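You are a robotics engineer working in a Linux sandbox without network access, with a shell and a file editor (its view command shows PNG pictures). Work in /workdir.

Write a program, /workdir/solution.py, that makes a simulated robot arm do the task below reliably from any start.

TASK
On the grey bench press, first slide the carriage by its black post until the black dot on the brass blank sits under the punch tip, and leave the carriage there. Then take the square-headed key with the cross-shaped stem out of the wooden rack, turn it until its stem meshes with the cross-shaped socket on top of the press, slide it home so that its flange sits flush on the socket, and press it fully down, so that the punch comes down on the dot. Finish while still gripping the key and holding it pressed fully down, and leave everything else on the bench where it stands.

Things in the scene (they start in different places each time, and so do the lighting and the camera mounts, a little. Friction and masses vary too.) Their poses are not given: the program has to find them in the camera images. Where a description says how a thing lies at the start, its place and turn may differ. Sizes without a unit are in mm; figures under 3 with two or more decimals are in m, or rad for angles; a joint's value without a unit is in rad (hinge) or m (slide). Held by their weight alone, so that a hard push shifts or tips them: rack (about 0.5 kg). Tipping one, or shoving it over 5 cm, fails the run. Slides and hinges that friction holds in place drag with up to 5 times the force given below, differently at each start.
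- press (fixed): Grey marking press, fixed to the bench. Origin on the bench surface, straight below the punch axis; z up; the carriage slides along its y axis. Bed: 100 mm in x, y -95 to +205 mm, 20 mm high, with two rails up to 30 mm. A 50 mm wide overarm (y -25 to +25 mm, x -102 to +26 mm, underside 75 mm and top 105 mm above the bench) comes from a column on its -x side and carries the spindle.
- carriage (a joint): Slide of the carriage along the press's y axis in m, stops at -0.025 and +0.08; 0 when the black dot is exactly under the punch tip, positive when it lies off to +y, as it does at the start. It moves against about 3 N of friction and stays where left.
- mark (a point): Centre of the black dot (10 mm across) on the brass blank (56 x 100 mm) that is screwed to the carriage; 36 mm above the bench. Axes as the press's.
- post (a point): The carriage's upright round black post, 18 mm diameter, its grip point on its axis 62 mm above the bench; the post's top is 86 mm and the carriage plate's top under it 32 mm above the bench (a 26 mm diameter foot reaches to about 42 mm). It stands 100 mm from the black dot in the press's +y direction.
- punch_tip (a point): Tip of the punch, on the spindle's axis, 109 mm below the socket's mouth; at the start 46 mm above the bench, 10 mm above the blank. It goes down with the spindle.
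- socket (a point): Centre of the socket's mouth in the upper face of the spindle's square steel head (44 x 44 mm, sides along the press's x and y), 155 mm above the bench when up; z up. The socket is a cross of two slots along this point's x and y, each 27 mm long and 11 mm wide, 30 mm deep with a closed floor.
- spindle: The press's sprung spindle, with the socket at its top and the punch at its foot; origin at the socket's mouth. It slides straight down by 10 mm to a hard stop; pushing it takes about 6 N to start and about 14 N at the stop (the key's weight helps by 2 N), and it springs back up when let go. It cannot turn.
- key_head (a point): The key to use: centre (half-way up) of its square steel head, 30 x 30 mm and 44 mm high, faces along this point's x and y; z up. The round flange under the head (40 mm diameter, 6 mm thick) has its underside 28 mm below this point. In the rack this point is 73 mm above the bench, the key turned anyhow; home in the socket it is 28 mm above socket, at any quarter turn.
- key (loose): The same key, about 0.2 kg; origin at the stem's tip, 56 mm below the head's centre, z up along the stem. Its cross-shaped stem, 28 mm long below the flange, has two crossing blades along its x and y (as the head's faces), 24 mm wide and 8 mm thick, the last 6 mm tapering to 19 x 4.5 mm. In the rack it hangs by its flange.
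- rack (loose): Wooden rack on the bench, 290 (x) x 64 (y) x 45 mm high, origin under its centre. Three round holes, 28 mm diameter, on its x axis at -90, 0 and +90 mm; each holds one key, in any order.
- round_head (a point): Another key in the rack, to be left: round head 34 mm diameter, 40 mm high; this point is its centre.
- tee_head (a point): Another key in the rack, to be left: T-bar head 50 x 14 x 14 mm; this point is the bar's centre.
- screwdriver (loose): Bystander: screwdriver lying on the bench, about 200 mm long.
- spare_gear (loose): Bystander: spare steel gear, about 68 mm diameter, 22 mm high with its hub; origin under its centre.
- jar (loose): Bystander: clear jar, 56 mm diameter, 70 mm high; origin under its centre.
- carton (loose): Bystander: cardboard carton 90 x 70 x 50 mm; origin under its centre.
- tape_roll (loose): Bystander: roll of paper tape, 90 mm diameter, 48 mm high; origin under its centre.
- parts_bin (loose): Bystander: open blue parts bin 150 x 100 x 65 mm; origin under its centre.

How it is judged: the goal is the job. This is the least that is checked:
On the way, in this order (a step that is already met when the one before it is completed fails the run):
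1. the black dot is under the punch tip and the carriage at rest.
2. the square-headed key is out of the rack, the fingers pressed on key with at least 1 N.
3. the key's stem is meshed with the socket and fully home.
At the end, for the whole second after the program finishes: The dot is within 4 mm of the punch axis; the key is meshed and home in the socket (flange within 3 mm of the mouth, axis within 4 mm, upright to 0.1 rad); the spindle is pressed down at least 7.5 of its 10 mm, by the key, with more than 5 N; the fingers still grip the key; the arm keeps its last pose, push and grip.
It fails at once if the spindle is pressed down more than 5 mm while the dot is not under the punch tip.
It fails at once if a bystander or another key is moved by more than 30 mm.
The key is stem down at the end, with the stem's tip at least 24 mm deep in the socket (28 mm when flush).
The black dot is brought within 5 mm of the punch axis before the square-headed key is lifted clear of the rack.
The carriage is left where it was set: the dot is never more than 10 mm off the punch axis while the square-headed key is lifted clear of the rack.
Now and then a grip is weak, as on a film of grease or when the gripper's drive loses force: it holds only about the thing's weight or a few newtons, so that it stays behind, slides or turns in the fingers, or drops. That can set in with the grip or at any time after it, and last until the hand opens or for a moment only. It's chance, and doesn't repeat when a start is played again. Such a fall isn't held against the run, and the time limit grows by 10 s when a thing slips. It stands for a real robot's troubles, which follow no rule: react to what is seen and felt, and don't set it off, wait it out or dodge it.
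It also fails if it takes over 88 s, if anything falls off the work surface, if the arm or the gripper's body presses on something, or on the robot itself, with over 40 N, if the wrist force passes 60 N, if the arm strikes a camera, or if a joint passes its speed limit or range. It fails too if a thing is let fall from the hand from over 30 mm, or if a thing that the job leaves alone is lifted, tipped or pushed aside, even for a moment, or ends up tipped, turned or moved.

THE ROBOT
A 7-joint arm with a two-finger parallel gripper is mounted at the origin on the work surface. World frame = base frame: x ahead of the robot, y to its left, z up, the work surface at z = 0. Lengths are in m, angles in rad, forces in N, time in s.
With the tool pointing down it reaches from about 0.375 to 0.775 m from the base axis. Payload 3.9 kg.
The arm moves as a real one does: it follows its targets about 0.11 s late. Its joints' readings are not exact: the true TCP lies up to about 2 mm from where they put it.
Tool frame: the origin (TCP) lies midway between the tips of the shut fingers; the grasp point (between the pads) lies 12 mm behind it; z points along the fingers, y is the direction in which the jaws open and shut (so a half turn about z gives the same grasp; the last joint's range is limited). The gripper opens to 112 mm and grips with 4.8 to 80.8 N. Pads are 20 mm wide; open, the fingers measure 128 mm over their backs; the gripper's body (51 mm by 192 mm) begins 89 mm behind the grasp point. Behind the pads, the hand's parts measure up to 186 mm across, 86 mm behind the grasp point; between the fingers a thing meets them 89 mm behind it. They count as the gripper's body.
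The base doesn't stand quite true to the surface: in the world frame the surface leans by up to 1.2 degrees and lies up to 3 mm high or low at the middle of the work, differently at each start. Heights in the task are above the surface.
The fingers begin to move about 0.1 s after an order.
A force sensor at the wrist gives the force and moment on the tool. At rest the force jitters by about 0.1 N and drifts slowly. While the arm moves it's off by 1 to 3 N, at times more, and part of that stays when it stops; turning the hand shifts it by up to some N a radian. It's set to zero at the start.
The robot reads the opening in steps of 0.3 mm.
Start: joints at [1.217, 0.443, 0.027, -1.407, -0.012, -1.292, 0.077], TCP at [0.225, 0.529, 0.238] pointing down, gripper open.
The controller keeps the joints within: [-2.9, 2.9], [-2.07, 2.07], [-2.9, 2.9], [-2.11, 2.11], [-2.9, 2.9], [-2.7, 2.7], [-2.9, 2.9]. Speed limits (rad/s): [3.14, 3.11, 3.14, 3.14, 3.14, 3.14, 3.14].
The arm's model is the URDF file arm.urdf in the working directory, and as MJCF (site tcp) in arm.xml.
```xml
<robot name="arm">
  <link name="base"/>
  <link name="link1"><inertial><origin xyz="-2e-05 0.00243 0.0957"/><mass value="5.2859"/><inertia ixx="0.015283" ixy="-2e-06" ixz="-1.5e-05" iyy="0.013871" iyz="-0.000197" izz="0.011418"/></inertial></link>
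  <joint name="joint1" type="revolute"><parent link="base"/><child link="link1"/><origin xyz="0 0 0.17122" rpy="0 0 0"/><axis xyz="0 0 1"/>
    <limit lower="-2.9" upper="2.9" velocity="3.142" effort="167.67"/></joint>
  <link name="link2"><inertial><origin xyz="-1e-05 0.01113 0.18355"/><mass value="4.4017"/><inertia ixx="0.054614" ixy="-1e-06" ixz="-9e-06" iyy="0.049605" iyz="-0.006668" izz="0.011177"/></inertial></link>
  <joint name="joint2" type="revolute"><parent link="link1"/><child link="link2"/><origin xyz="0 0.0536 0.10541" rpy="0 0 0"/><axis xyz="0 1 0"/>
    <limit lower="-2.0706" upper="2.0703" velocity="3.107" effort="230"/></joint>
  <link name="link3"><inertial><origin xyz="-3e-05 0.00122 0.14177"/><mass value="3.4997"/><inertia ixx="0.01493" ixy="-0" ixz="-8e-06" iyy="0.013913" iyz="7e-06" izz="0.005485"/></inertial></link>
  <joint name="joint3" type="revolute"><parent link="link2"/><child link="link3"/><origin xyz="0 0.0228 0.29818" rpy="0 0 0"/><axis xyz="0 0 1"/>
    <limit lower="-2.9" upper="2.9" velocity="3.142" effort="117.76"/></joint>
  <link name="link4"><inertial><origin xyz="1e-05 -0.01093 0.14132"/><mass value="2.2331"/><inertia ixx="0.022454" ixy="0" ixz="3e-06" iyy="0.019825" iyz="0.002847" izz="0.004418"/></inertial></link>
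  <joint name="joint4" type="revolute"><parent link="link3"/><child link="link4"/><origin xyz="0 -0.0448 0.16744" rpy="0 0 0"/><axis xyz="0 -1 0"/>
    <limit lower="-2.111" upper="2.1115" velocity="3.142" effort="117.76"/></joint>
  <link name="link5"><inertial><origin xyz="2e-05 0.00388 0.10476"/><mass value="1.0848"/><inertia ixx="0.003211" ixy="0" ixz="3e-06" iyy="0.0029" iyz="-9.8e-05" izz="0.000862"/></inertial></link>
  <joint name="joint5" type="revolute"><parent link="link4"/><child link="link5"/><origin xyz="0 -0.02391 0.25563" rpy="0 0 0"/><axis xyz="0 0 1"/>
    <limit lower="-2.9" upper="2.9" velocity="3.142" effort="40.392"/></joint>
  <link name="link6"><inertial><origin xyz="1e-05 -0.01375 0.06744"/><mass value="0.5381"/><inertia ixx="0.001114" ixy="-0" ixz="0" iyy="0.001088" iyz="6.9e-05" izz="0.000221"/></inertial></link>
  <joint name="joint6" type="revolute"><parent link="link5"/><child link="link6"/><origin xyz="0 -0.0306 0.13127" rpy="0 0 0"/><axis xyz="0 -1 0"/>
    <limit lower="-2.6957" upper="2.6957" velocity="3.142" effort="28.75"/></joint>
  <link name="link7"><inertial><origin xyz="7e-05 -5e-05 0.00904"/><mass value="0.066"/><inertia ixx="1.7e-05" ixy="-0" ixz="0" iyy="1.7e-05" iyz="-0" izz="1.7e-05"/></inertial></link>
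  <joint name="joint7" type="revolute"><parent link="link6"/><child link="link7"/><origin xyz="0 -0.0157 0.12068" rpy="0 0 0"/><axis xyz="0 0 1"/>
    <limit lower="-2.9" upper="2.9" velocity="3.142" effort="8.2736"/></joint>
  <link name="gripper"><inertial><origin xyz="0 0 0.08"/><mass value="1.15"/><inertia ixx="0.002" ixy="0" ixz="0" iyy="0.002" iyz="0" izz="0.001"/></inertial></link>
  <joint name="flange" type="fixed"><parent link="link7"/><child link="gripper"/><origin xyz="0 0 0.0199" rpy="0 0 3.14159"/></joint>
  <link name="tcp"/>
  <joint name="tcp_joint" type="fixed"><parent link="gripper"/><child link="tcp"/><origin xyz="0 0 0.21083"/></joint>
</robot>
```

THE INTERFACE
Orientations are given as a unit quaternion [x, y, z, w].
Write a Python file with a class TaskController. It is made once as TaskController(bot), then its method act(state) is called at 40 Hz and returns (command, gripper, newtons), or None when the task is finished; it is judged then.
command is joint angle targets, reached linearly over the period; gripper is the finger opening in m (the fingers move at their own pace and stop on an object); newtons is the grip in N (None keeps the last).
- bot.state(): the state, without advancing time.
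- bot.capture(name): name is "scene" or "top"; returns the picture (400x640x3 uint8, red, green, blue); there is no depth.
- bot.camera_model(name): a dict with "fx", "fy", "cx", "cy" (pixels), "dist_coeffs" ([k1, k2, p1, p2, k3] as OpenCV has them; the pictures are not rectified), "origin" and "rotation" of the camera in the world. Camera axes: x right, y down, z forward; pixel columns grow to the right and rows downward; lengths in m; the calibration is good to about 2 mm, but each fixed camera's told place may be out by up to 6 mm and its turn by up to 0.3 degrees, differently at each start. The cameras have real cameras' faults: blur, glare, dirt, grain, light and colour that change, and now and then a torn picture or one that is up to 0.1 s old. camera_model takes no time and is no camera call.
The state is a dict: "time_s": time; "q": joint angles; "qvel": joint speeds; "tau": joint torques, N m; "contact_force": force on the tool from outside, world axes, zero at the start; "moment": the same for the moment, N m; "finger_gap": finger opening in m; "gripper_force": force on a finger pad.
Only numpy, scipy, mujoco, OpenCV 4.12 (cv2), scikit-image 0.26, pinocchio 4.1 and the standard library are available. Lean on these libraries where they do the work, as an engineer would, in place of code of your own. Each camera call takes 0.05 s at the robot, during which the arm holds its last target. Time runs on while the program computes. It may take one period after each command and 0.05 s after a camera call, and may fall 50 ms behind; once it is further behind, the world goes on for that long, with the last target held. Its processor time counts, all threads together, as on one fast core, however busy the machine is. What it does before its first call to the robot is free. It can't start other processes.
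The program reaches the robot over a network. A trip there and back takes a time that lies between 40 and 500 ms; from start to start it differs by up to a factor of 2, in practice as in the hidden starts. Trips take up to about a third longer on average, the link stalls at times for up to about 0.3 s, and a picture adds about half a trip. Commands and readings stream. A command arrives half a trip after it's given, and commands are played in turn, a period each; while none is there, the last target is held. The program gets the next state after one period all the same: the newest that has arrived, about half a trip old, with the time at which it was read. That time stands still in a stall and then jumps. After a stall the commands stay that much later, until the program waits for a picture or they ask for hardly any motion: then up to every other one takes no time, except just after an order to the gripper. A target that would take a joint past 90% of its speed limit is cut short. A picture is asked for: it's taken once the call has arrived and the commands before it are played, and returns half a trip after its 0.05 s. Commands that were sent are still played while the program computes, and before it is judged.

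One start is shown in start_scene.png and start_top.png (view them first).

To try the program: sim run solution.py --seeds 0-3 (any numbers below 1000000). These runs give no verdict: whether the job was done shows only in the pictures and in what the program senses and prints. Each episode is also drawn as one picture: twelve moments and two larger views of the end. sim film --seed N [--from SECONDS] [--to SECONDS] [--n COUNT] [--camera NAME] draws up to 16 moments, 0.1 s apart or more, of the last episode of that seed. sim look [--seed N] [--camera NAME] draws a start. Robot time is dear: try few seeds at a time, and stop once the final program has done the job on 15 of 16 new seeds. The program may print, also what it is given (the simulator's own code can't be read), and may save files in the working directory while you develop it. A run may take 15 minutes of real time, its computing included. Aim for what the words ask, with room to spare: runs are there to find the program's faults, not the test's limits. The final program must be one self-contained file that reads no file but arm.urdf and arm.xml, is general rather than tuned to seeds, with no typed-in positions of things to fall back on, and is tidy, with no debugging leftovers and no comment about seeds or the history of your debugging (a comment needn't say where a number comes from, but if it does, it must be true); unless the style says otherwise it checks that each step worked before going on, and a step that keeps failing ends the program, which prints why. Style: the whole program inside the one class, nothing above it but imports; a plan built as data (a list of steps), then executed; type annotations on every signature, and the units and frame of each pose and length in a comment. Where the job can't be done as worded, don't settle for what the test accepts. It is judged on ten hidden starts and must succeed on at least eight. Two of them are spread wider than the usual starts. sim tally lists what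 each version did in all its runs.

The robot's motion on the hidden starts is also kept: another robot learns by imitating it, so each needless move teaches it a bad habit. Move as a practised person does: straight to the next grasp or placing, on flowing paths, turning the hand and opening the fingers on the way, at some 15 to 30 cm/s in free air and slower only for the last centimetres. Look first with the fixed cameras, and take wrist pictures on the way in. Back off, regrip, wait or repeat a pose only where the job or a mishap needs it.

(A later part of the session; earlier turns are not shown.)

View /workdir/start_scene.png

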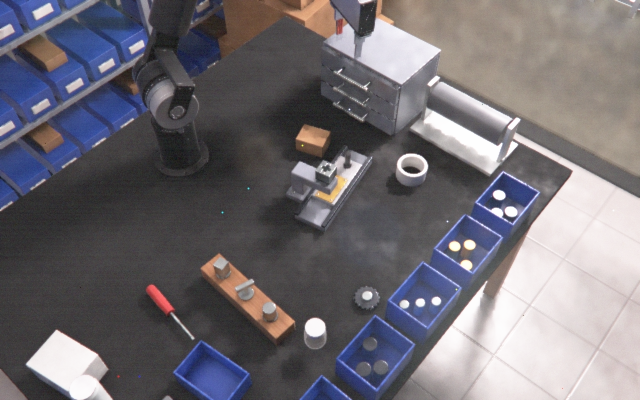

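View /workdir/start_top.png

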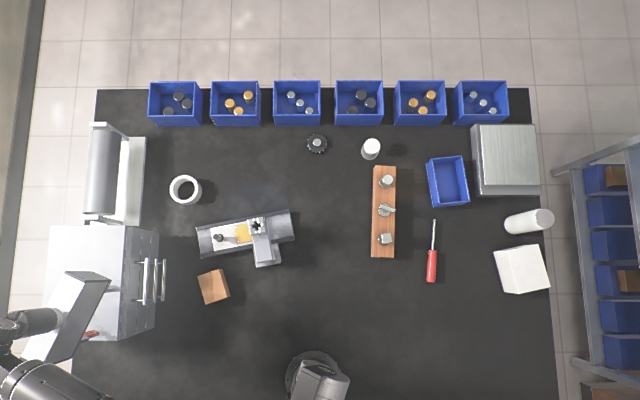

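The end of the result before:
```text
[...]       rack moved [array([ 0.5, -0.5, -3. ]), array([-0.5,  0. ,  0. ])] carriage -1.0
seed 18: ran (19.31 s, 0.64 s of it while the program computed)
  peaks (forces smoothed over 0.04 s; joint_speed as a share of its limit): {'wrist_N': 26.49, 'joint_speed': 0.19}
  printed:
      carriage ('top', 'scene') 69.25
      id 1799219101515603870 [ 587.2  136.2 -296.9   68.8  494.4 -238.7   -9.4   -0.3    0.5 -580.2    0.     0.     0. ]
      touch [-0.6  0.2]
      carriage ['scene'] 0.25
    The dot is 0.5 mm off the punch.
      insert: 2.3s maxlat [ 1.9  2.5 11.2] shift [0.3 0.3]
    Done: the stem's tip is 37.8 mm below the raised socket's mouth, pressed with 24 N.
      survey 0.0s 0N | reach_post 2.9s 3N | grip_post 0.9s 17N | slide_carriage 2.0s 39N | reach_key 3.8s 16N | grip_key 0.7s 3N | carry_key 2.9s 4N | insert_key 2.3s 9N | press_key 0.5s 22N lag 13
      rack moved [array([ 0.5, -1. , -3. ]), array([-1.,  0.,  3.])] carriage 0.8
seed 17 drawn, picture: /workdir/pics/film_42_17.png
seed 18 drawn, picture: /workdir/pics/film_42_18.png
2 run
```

```bash
cd /workdir/dev && OMP_NUM_THREADS=1 python - <<'E'
import pickle,numpy as np
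np.set_printoptions(suppress=True,linewidth=200,precision=1)
d=pickle.load(open('../data/x_1799219100935769911.pkl','rb'));L=d['log']
for i,l in enumerate(L):
    if i%6==0 and l['tag'] in('slide_carriage','reach_key','grip_key','carry_key','press_key'): print(l['tag'],'%.2f'%l['time_s'],l['p']*1e3,(l['pm']-l['p'])*1e3,np.array(l['contact_force']),'%.1f %.0f'%(l['finger_gap']*1e3,l['gripper_force']),'%.2f'%np.abs(l['qvel']).max(),np.abs(l['qvel']).argmax())
E
```

View /workdir/pics/film_42_17.png

```text
slide_carriage 5.65 [582.3  72.4  57.3] [0.  0.1 0.1] [ 9.3 -6.6 -9.4] 17.3 6 0.00 6
slide_carriage 5.80 [581.7  66.4  57.2] [0.6 6.1 0.2] [10.9 -7.2 -6.9] 16.4 70 0.01 1
slide_carriage 5.92 [580.7  55.4  57. ] [ 1.7 17.1  0.2] [ 0.6 -6.5  9.7] 16.4 70 0.02 5
slide_carriage 6.08 [580.  48.  57.] [ 2.3 24.1  0.2] [-4.  13.  16.7] 16.4 70 0.07 6
slide_carriage 6.24 [579.8  45.4  57.6] [ 2.3 23.1 -0.5] [-7.7 12.1 17.6] 16.4 70 0.02 6
slide_carriage 6.38 [579.3  43.4  58.1] [ 2.3 20.3 -1.1] [-8.6 13.1 23.3] 16.4 70 0.11 6
slide_carriage 6.55 [579.1  41.3  58.2] [ 1.4 11.4 -1.3] [-4.4 12.4 18.5] 16.4 70 0.08 0
slide_carriage 6.68 [578.9  39.2  58.3] [ 1.2  9.3 -1.5] [-3.4 11.7 14.5] 16.4 70 0.03 6
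slide_carriage 6.83 [578.7  37.1  58.5] [ 1.2  9.3 -1.6] [-1.5 11.9 10.5] 16.4 70 0.02 6
slide_carriage 6.99 [578.6  35.8  58.5] [ 1.1  8.4 -1.7] [-0.6 12.   8.8] 16.4 70 0.02 6
slide_carriage 7.14 [578.6  35.5  58.5] [ 1.   6.6 -1.7] [-0.9 12.1  7.9] 16.4 70 0.02 6
slide_carriage 7.28 [578.6  35.5  58.5] [ 0.8  4.7 -1.7] [-0.3 12.1  6.8] 16.4 70 0.02 0
reach_key 7.90 [578.6  35.5  58.5] [ 0.5  1.9 -1.7] [ 0.  11.6  6.5] 16.4 70 0.00 1
reach_key 8.04 [579.1  37.4  56.8] [ 0.  -0.  -0.1] [ 0.  12.   6.6] 16.4 70 0.00 1
reach_key 8.18 [579.1  37.3  61.5] [-0.2 -0.4 -4.9] [ 0.1 -0.8  0.4] 17.8 0 0.03 0
reach_key 8.35 [579.1  37.2  71.8] [ -1.1  -1.4 -15.7] [-0.7  0.1 -0. ] 37.1 0 0.05 6
reach_key 8.47 [579.   37.   83.3] [ -1.1  -1.2 -27.2] [-0.7  0.1 -0. ] 51.5 0 0.01 6
reach_key 8.64 [578.9  36.5 104.5] [ -2.5  -1.  -42.7] [-1.  -0.6  0. ] 57.7 0 0.15 5
reach_key 8.78 [577.6  30.5 136.8] [  0.8   5.6 -64.8] [-1.1  0.2 -0.2] 58.0 0 0.13 5
reach_key 8.93 [574.2  14.5 163.3] [  4.2  22.1 -79.3] [-1.3 -0.4 -0.1] 58.0 0 0.23 5
reach_key 9.09 [568.5 -11.2 179.5] [  9.7  47.5 -71.7] [-0.8 -1.7 -1.5] 58.0 0 0.42 5
reach_key 9.24 [560.3 -49.  185.5] [ 17.   81.6 -45.5] [ 0.7  0.6 -0.1] 58.0 0 0.41 5
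reach_key 9.40 [550.6 -92.9 184.9] [ 23.2 107.9 -17.8] [-1.2 -0.7  2. ] 58.0 0 0.54 6
reach_key 9.54 [ 541.  -136.8  184.3] [ 27.7 125.9  -2.8] [-1.9 -0.6  1. ] 58.0 0 0.82 6
reach_key 9.68 [ 531.4 -180.7  183.6] [ 33.5 135.7   5.2] [-1.9 -0.7  1.2] 58.0 0 1.11 6
reach_key 9.83 [ 523.  -219.   176.6] [ 30.9 127.4  12. ] [-0.5 -1.5  0.1] 58.0 0 1.22 6
reach_key 9.98 [ 517.4 -244.3  160. ] [ 26.5 108.5  28.2] [-1.6 -1.6  0.4] 58.0 0 1.22 6
reach_key 10.14 [ 514.1 -259.2  133.8] [18.6 77.5 55.1] [-1.7  0.4  1. ] 58.0 0 1.08 6
reach_key 10.30 [ 513.1 -263.9  102.5] [ 9.8 44.2 78.5] [-2.1 -1.3  0.2] 58.0 0 0.71 6
reach_key 10.43 [ 513.1 -263.8   82.6] [ 8.  21.3 84.7] [-1.6 -1.5  0.9] 58.0 0 0.48 6
reach_key 10.60 [ 513.1 -263.6   71.5] [ 6.   5.4 66.3] [-2.1 -0.5  0.8] 58.0 0 0.44 5
reach_key 10.75 [ 513.1 -263.5   61.5] [ 4.9  2.  46.2] [-1.7 -0.3 -0.7] 58.0 0 0.34 5
reach_key 10.90 [ 513.1 -263.4   57.6] [ 4.5  2.1 30.1] [-1.7 -1.1  0.1] 58.0 0 0.21 5
grip_key 11.04 [ 513.1 -263.4   57.5] [ 2.5  1.  16.4] [-1.  -0.2  0.6] 58.0 0 0.16 5
grip_key 11.20 [ 513.1 -263.4   57.5] [0.8 0.4 4.3] [-1.1 -0.5 -0.7] 58.0 0 0.09 5
grip_key 11.30 [ 513.1 -263.4   57.5] [0.1 0.2 0.8] [-0.8 -0.8 -0.6] 58.0 0 0.03 5
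grip_key 11.50 [ 513.1 -263.4   57.5] [ 0.2 -0.1  0.2] [-1.4 -1.  -0. ] 41.3 0 0.00 3
grip_key 11.63 [ 512.4 -263.9   57.5] [ 0.1 -0.2  0.2] [-7.2  0.1 11.1] 29.7 70 0.01 0
carry_key 11.79 [ 512.4 -263.9   59.7] [ 0.1 -0.3 -2.1] [-5.5 -2.   5.8] 29.7 67 0.01 5
carry_key 11.92 [ 512.4 -264.    69.1] [  0.1  -0.1 -11.5] [-5.2 -2.2  4.1] 29.7 60 0.00 5
carry_key 12.07 [ 512.4 -264.2   79.7] [  0.   -0.4 -22.1] [-2.7 -0.3  2.2] 29.7 60 0.00 6
carry_key 12.25 [ 512.3 -264.4   95.7] [ -0.6   0.  -33.8] [-1.5 -0.5 -2.5] 29.7 60 0.15 5
carry_key 12.39 [ 512.3 -264.8  124.8] [  0.1   0.1 -51.5] [-1.8 -1.7 -2.3] 29.7 60 0.17 5
carry_key 12.53 [ 512.9 -262.8  163.7] [ -0.3  -1.6 -79.2] [-1.6 -0.7 -2. ] 29.7 60 0.21 5
carry_key 12.68 [ 516.2 -251.1  194.6] [ -4.  -13.5 -88.7] [-1.  -0.4 -1.6] 29.7 60 0.36 5
carry_key 12.85 [ 522.2 -230.   214.8] [-10.3 -34.9 -72.9] [ 0.5  0.3 -1.3] 29.7 60 0.56 5
carry_key 12.99 [ 531.3 -197.7  225.5] [-18.8 -65.4 -48.4] [-1.9 -1.9 -0.9] 29.7 60 0.76 6
carry_key 13.12 [ 543.2 -155.6  227.3] [-27.6 -96.6 -26.9] [-0.9 -1.1  0.6] 29.7 60 0.89 6
carry_key 13.30 [ 554.5 -115.6  227.2] [ -30.2 -106.7   -6. ] [-1.5 -1.3 -0. ] 29.7 60 1.20 6
carry_key 13.43 [562.4 -87.5 225.4] [ -28.1 -102.5    2.3] [-1.8 -0.8 -1.1] 29.7 60 1.39 6
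carry_key 13.59 [566.7 -72.2 222.7] [-18.6 -73.1   6.8] [-0.7 -0.6 -1.2] 29.7 60 1.08 6
carry_key 13.75 [569.2 -63.1 218.1] [-11.7 -43.8  12. ] [-0.4  0.8 -2. ] 29.7 60 0.50 6
carry_key 13.88 [569.5 -62.  208.9] [ -6.9 -25.   21.8] [-0.9  0.4 -1.6] 29.7 60 0.25 6
carry_key 14.03 [569.5 -61.9 206.6] [ -3.3 -10.3  18.9] [-1.2 -0.4 -2. ] 29.7 60 0.12 0
press_key 16.88 [569.6 -61.3 157.9] [ 0.4 -0.3  7.4] [-1.8  0.1  5.7] 29.7 60 0.05 5
press_key 17.02 [569.6 -61.3 157.8] [ 0.4 -0.3  4.6] [-1.6  0.1  5.7] 29.7 60 0.04 5
press_key 17.18 [569.6 -61.3 157.6] [ 0.5 -0.3  2.4] [-1.4  0.2  5.9] 29.7 61 0.02 5
press_key 17.32 [569.6 -61.3 157.2] [ 0.5 -0.3  1.9] [-1.9 -0.1  6.4] 29.7 60 0.01 5
press_key 17.50 [569.6 -61.3 157. ] [ 0.5 -0.3  1.7] [-2.   0.3  6.9] 29.7 60 0.00 5
press_key 17.64 [569.6 -61.3 156.8] [ 0.5 -0.3  1.8] [-2.1  0.3  7.1] 29.7 60 0.00 5
press_key 17.80 [569.6 -61.3 156.4] [ 0.5 -0.3  1.8] [-1.9  0.2  7.3] 29.7 60 0.00 5
press_key 17.94 [569.6 -61.3 156.2] [ 0.5 -0.3  1.8] [-2.2  0.4  7.4] 29.7 60 0.00 5
press_key 18.08 [569.6 -61.3 155.9] [ 0.5 -0.3  1.9] [-2.   0.4  7.8] 29.7 60 0.00 5
press_key 18.25 [569.6 -61.2 155.6] [ 0.5 -0.3  1.8] [-1.9  0.2  8. ] 29.7 60 0.00 5
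press_key 18.40 [569.6 -61.2 155.4] [ 0.5 -0.3  1.9] [-2.1  0.2  8.1] 29.7 60 0.00 5
press_key 18.54 [569.6 -61.2 155.2] [ 0.5 -0.3  1.8] [-2.4  0.3  8.3] 29.7 60 0.00 5
press_key 18.69 [569.6 -61.3 160. ] [ 0.5 -0.2 -3.2] [-2.2  0.5  8.9] 29.7 60 0.00 5
press_key 18.84 [569.6 -61.4 166.7] [  0.5  -0.1 -10.1] [-2.3  0.2  8.5] 29.7 60 0.00 5
press_key 19.00 [569.6 -61.4 167.4] [  0.5  -0.1 -10.8] [-0.5  0.2  8.2] 29.7 60 0.02 5
press_key 19.13 [569.6 -61.4 168.2] [ 0.4 -0.1 -8.5] [ 0.9 -0.6  5.7] 29.7 60 0.10 5
press_key 19.27 [569.6 -61.4 168.9] [-0.2 -0.1 -7.1] [ 0.6 -0.2  4.3] 29.7 60 0.03 5
press_key 19.43 [569.6 -61.4 169. ] [-1.3 -0.1 -5.1] [-0.3 -0.3 -1.5] 29.7 60 0.04 5
press_key 19.58 [568.4 -61.5 164. ] [ 0.8 -0.1  3.7] [-0.4 -0.4 -1.1] 29.7 60 0.02 1
press_key 19.72 [569.5 -61.5 168. ] [ 0.2 -0.1  1.6] [-0.5  0.3 -0.3] 30.3 0 0.01 3
press_key 19.90 [570.2 -61.5 170.4] [ 0.2 -0.2 -0.9] [-0.4  0.1 -0.1] 49.2 0 0.10 5
press_key 20.05 [570.2 -61.5 170.4] [-0.4 -0.1 -2.4] [-0.8 -0.1  0.4] 57.7 0 0.00 5
press_key 20.20 [570.2 -61.5 170.4] [-0.9 -0.1 -1.3] [-0.4  0.1  0.3] 58.0 0 0.05 5
press_key 20.35 [570.2 -61.5 170.4] [-0.2 -0.1  0.1] [-0.4 -0.3  0.2] 53.8 0 0.01 5
press_key 20.48 [570.2 -61.5 170.4] [-0.1 -0.2  0.4] [-0.6 -0.2  0.3] 38.5 0 0.01 5
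press_key 20.64 [570.2 -61.5 170.4] [0.  0.2 0.5] [-0.7 -0.2 -0.5] 29.7 70 0.00 4
press_key 20.74 [570.2 -61.5 169.4] [0.  0.2 1.5] [-0.7  0.3 -1.3] 29.7 70 0.00 4
press_key 20.95 [570.2 -61.4 168.2] [0.2 0.3 2.7] [-0.6  0.1 -1.4] 29.7 70 0.00 1
press_key 21.08 [570.2 -61.4 167. ] [0.2 0.2 4. ] [-0.6 -0.1 -1.6] 29.7 70 0.00 1
press_key 21.25 [570.2 -61.4 165.8] [0.2 0.2 4.9] [-0.9  0.6  4.6] 29.7 70 0.01 1
press_key 21.40 [570.2 -61.4 164.6] [0.4 0.2 5.2] [-2.2 -0.2  5.6] 29.7 70 0.03 5
press_key 21.51 [570.2 -61.4 163.4] [0.9 0.1 5.7] [-2.7  0.2  5.7] 29.7 70 0.01 1
press_key 21.70 [570.2 -61.4 162.2] [0.9 0.1 5.7] [-3.5  0.5  6.7] 29.7 70 0.02 5
press_key 21.84 [570.2 -61.3 161. ] [0.9 0.1 5.9] [-3.6  0.8  7.5] 29.7 70 0.02 5
press_key 21.97 [570.2 -61.3 160. ] [0.9 0.1 6. ] [-3.8  0.9  8.2] 29.7 70 0.02 5
press_key 22.13 [570.2 -61.3 158.8] [0.9 0.1 6. ] [-3.7  1.4  9.5] 29.7 70 0.02 5
press_key 22.29 [570.2 -61.3 157.6] [0.9 0.1 6.1] [-4.2  1.7 10.2] 29.7 70 0.01 5
press_key 22.43 [570.2 -61.3 157. ] [0.9 0.1 5.9] [-4.3  1.8 11. ] 29.7 70 0.02 5
press_key 22.57 [570.2 -61.3 156.7] [0.9 0.2 5.1] [-4.6  2.  12. ] 29.7 70 0.02 5
press_key 22.73 [570.2 -61.3 156.6] [1.  0.2 4.2] [-5.3  2.6 17.1] 29.7 70 0.00 5
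press_key 22.89 [570.2 -61.3 156.5] [1.  0.2 4.3] [-6.2  2.7 18.4] 29.7 70 0.00 5
press_key 23.05 [570.2 -61.3 156.3] [1.  0.2 4.5] [-6.3  2.9 18.3] 29.7 70 0.00 5
press_key 23.20 [570.2 -61.3 156.2] [1.  0.2 4.5] [-6.4  2.7 18.4] 29.7 70 0.00 4
press_key 23.33 [570.2 -61.3 156.2] [1.  0.2 4.6] [-6.8  3.2 22.9] 29.7 70 0.00 5
press_key 23.48 [570.2 -61.3 156.2] [1.  0.2 4.6] [-6.9  3.1 22.9] 29.7 70 0.00 5
```

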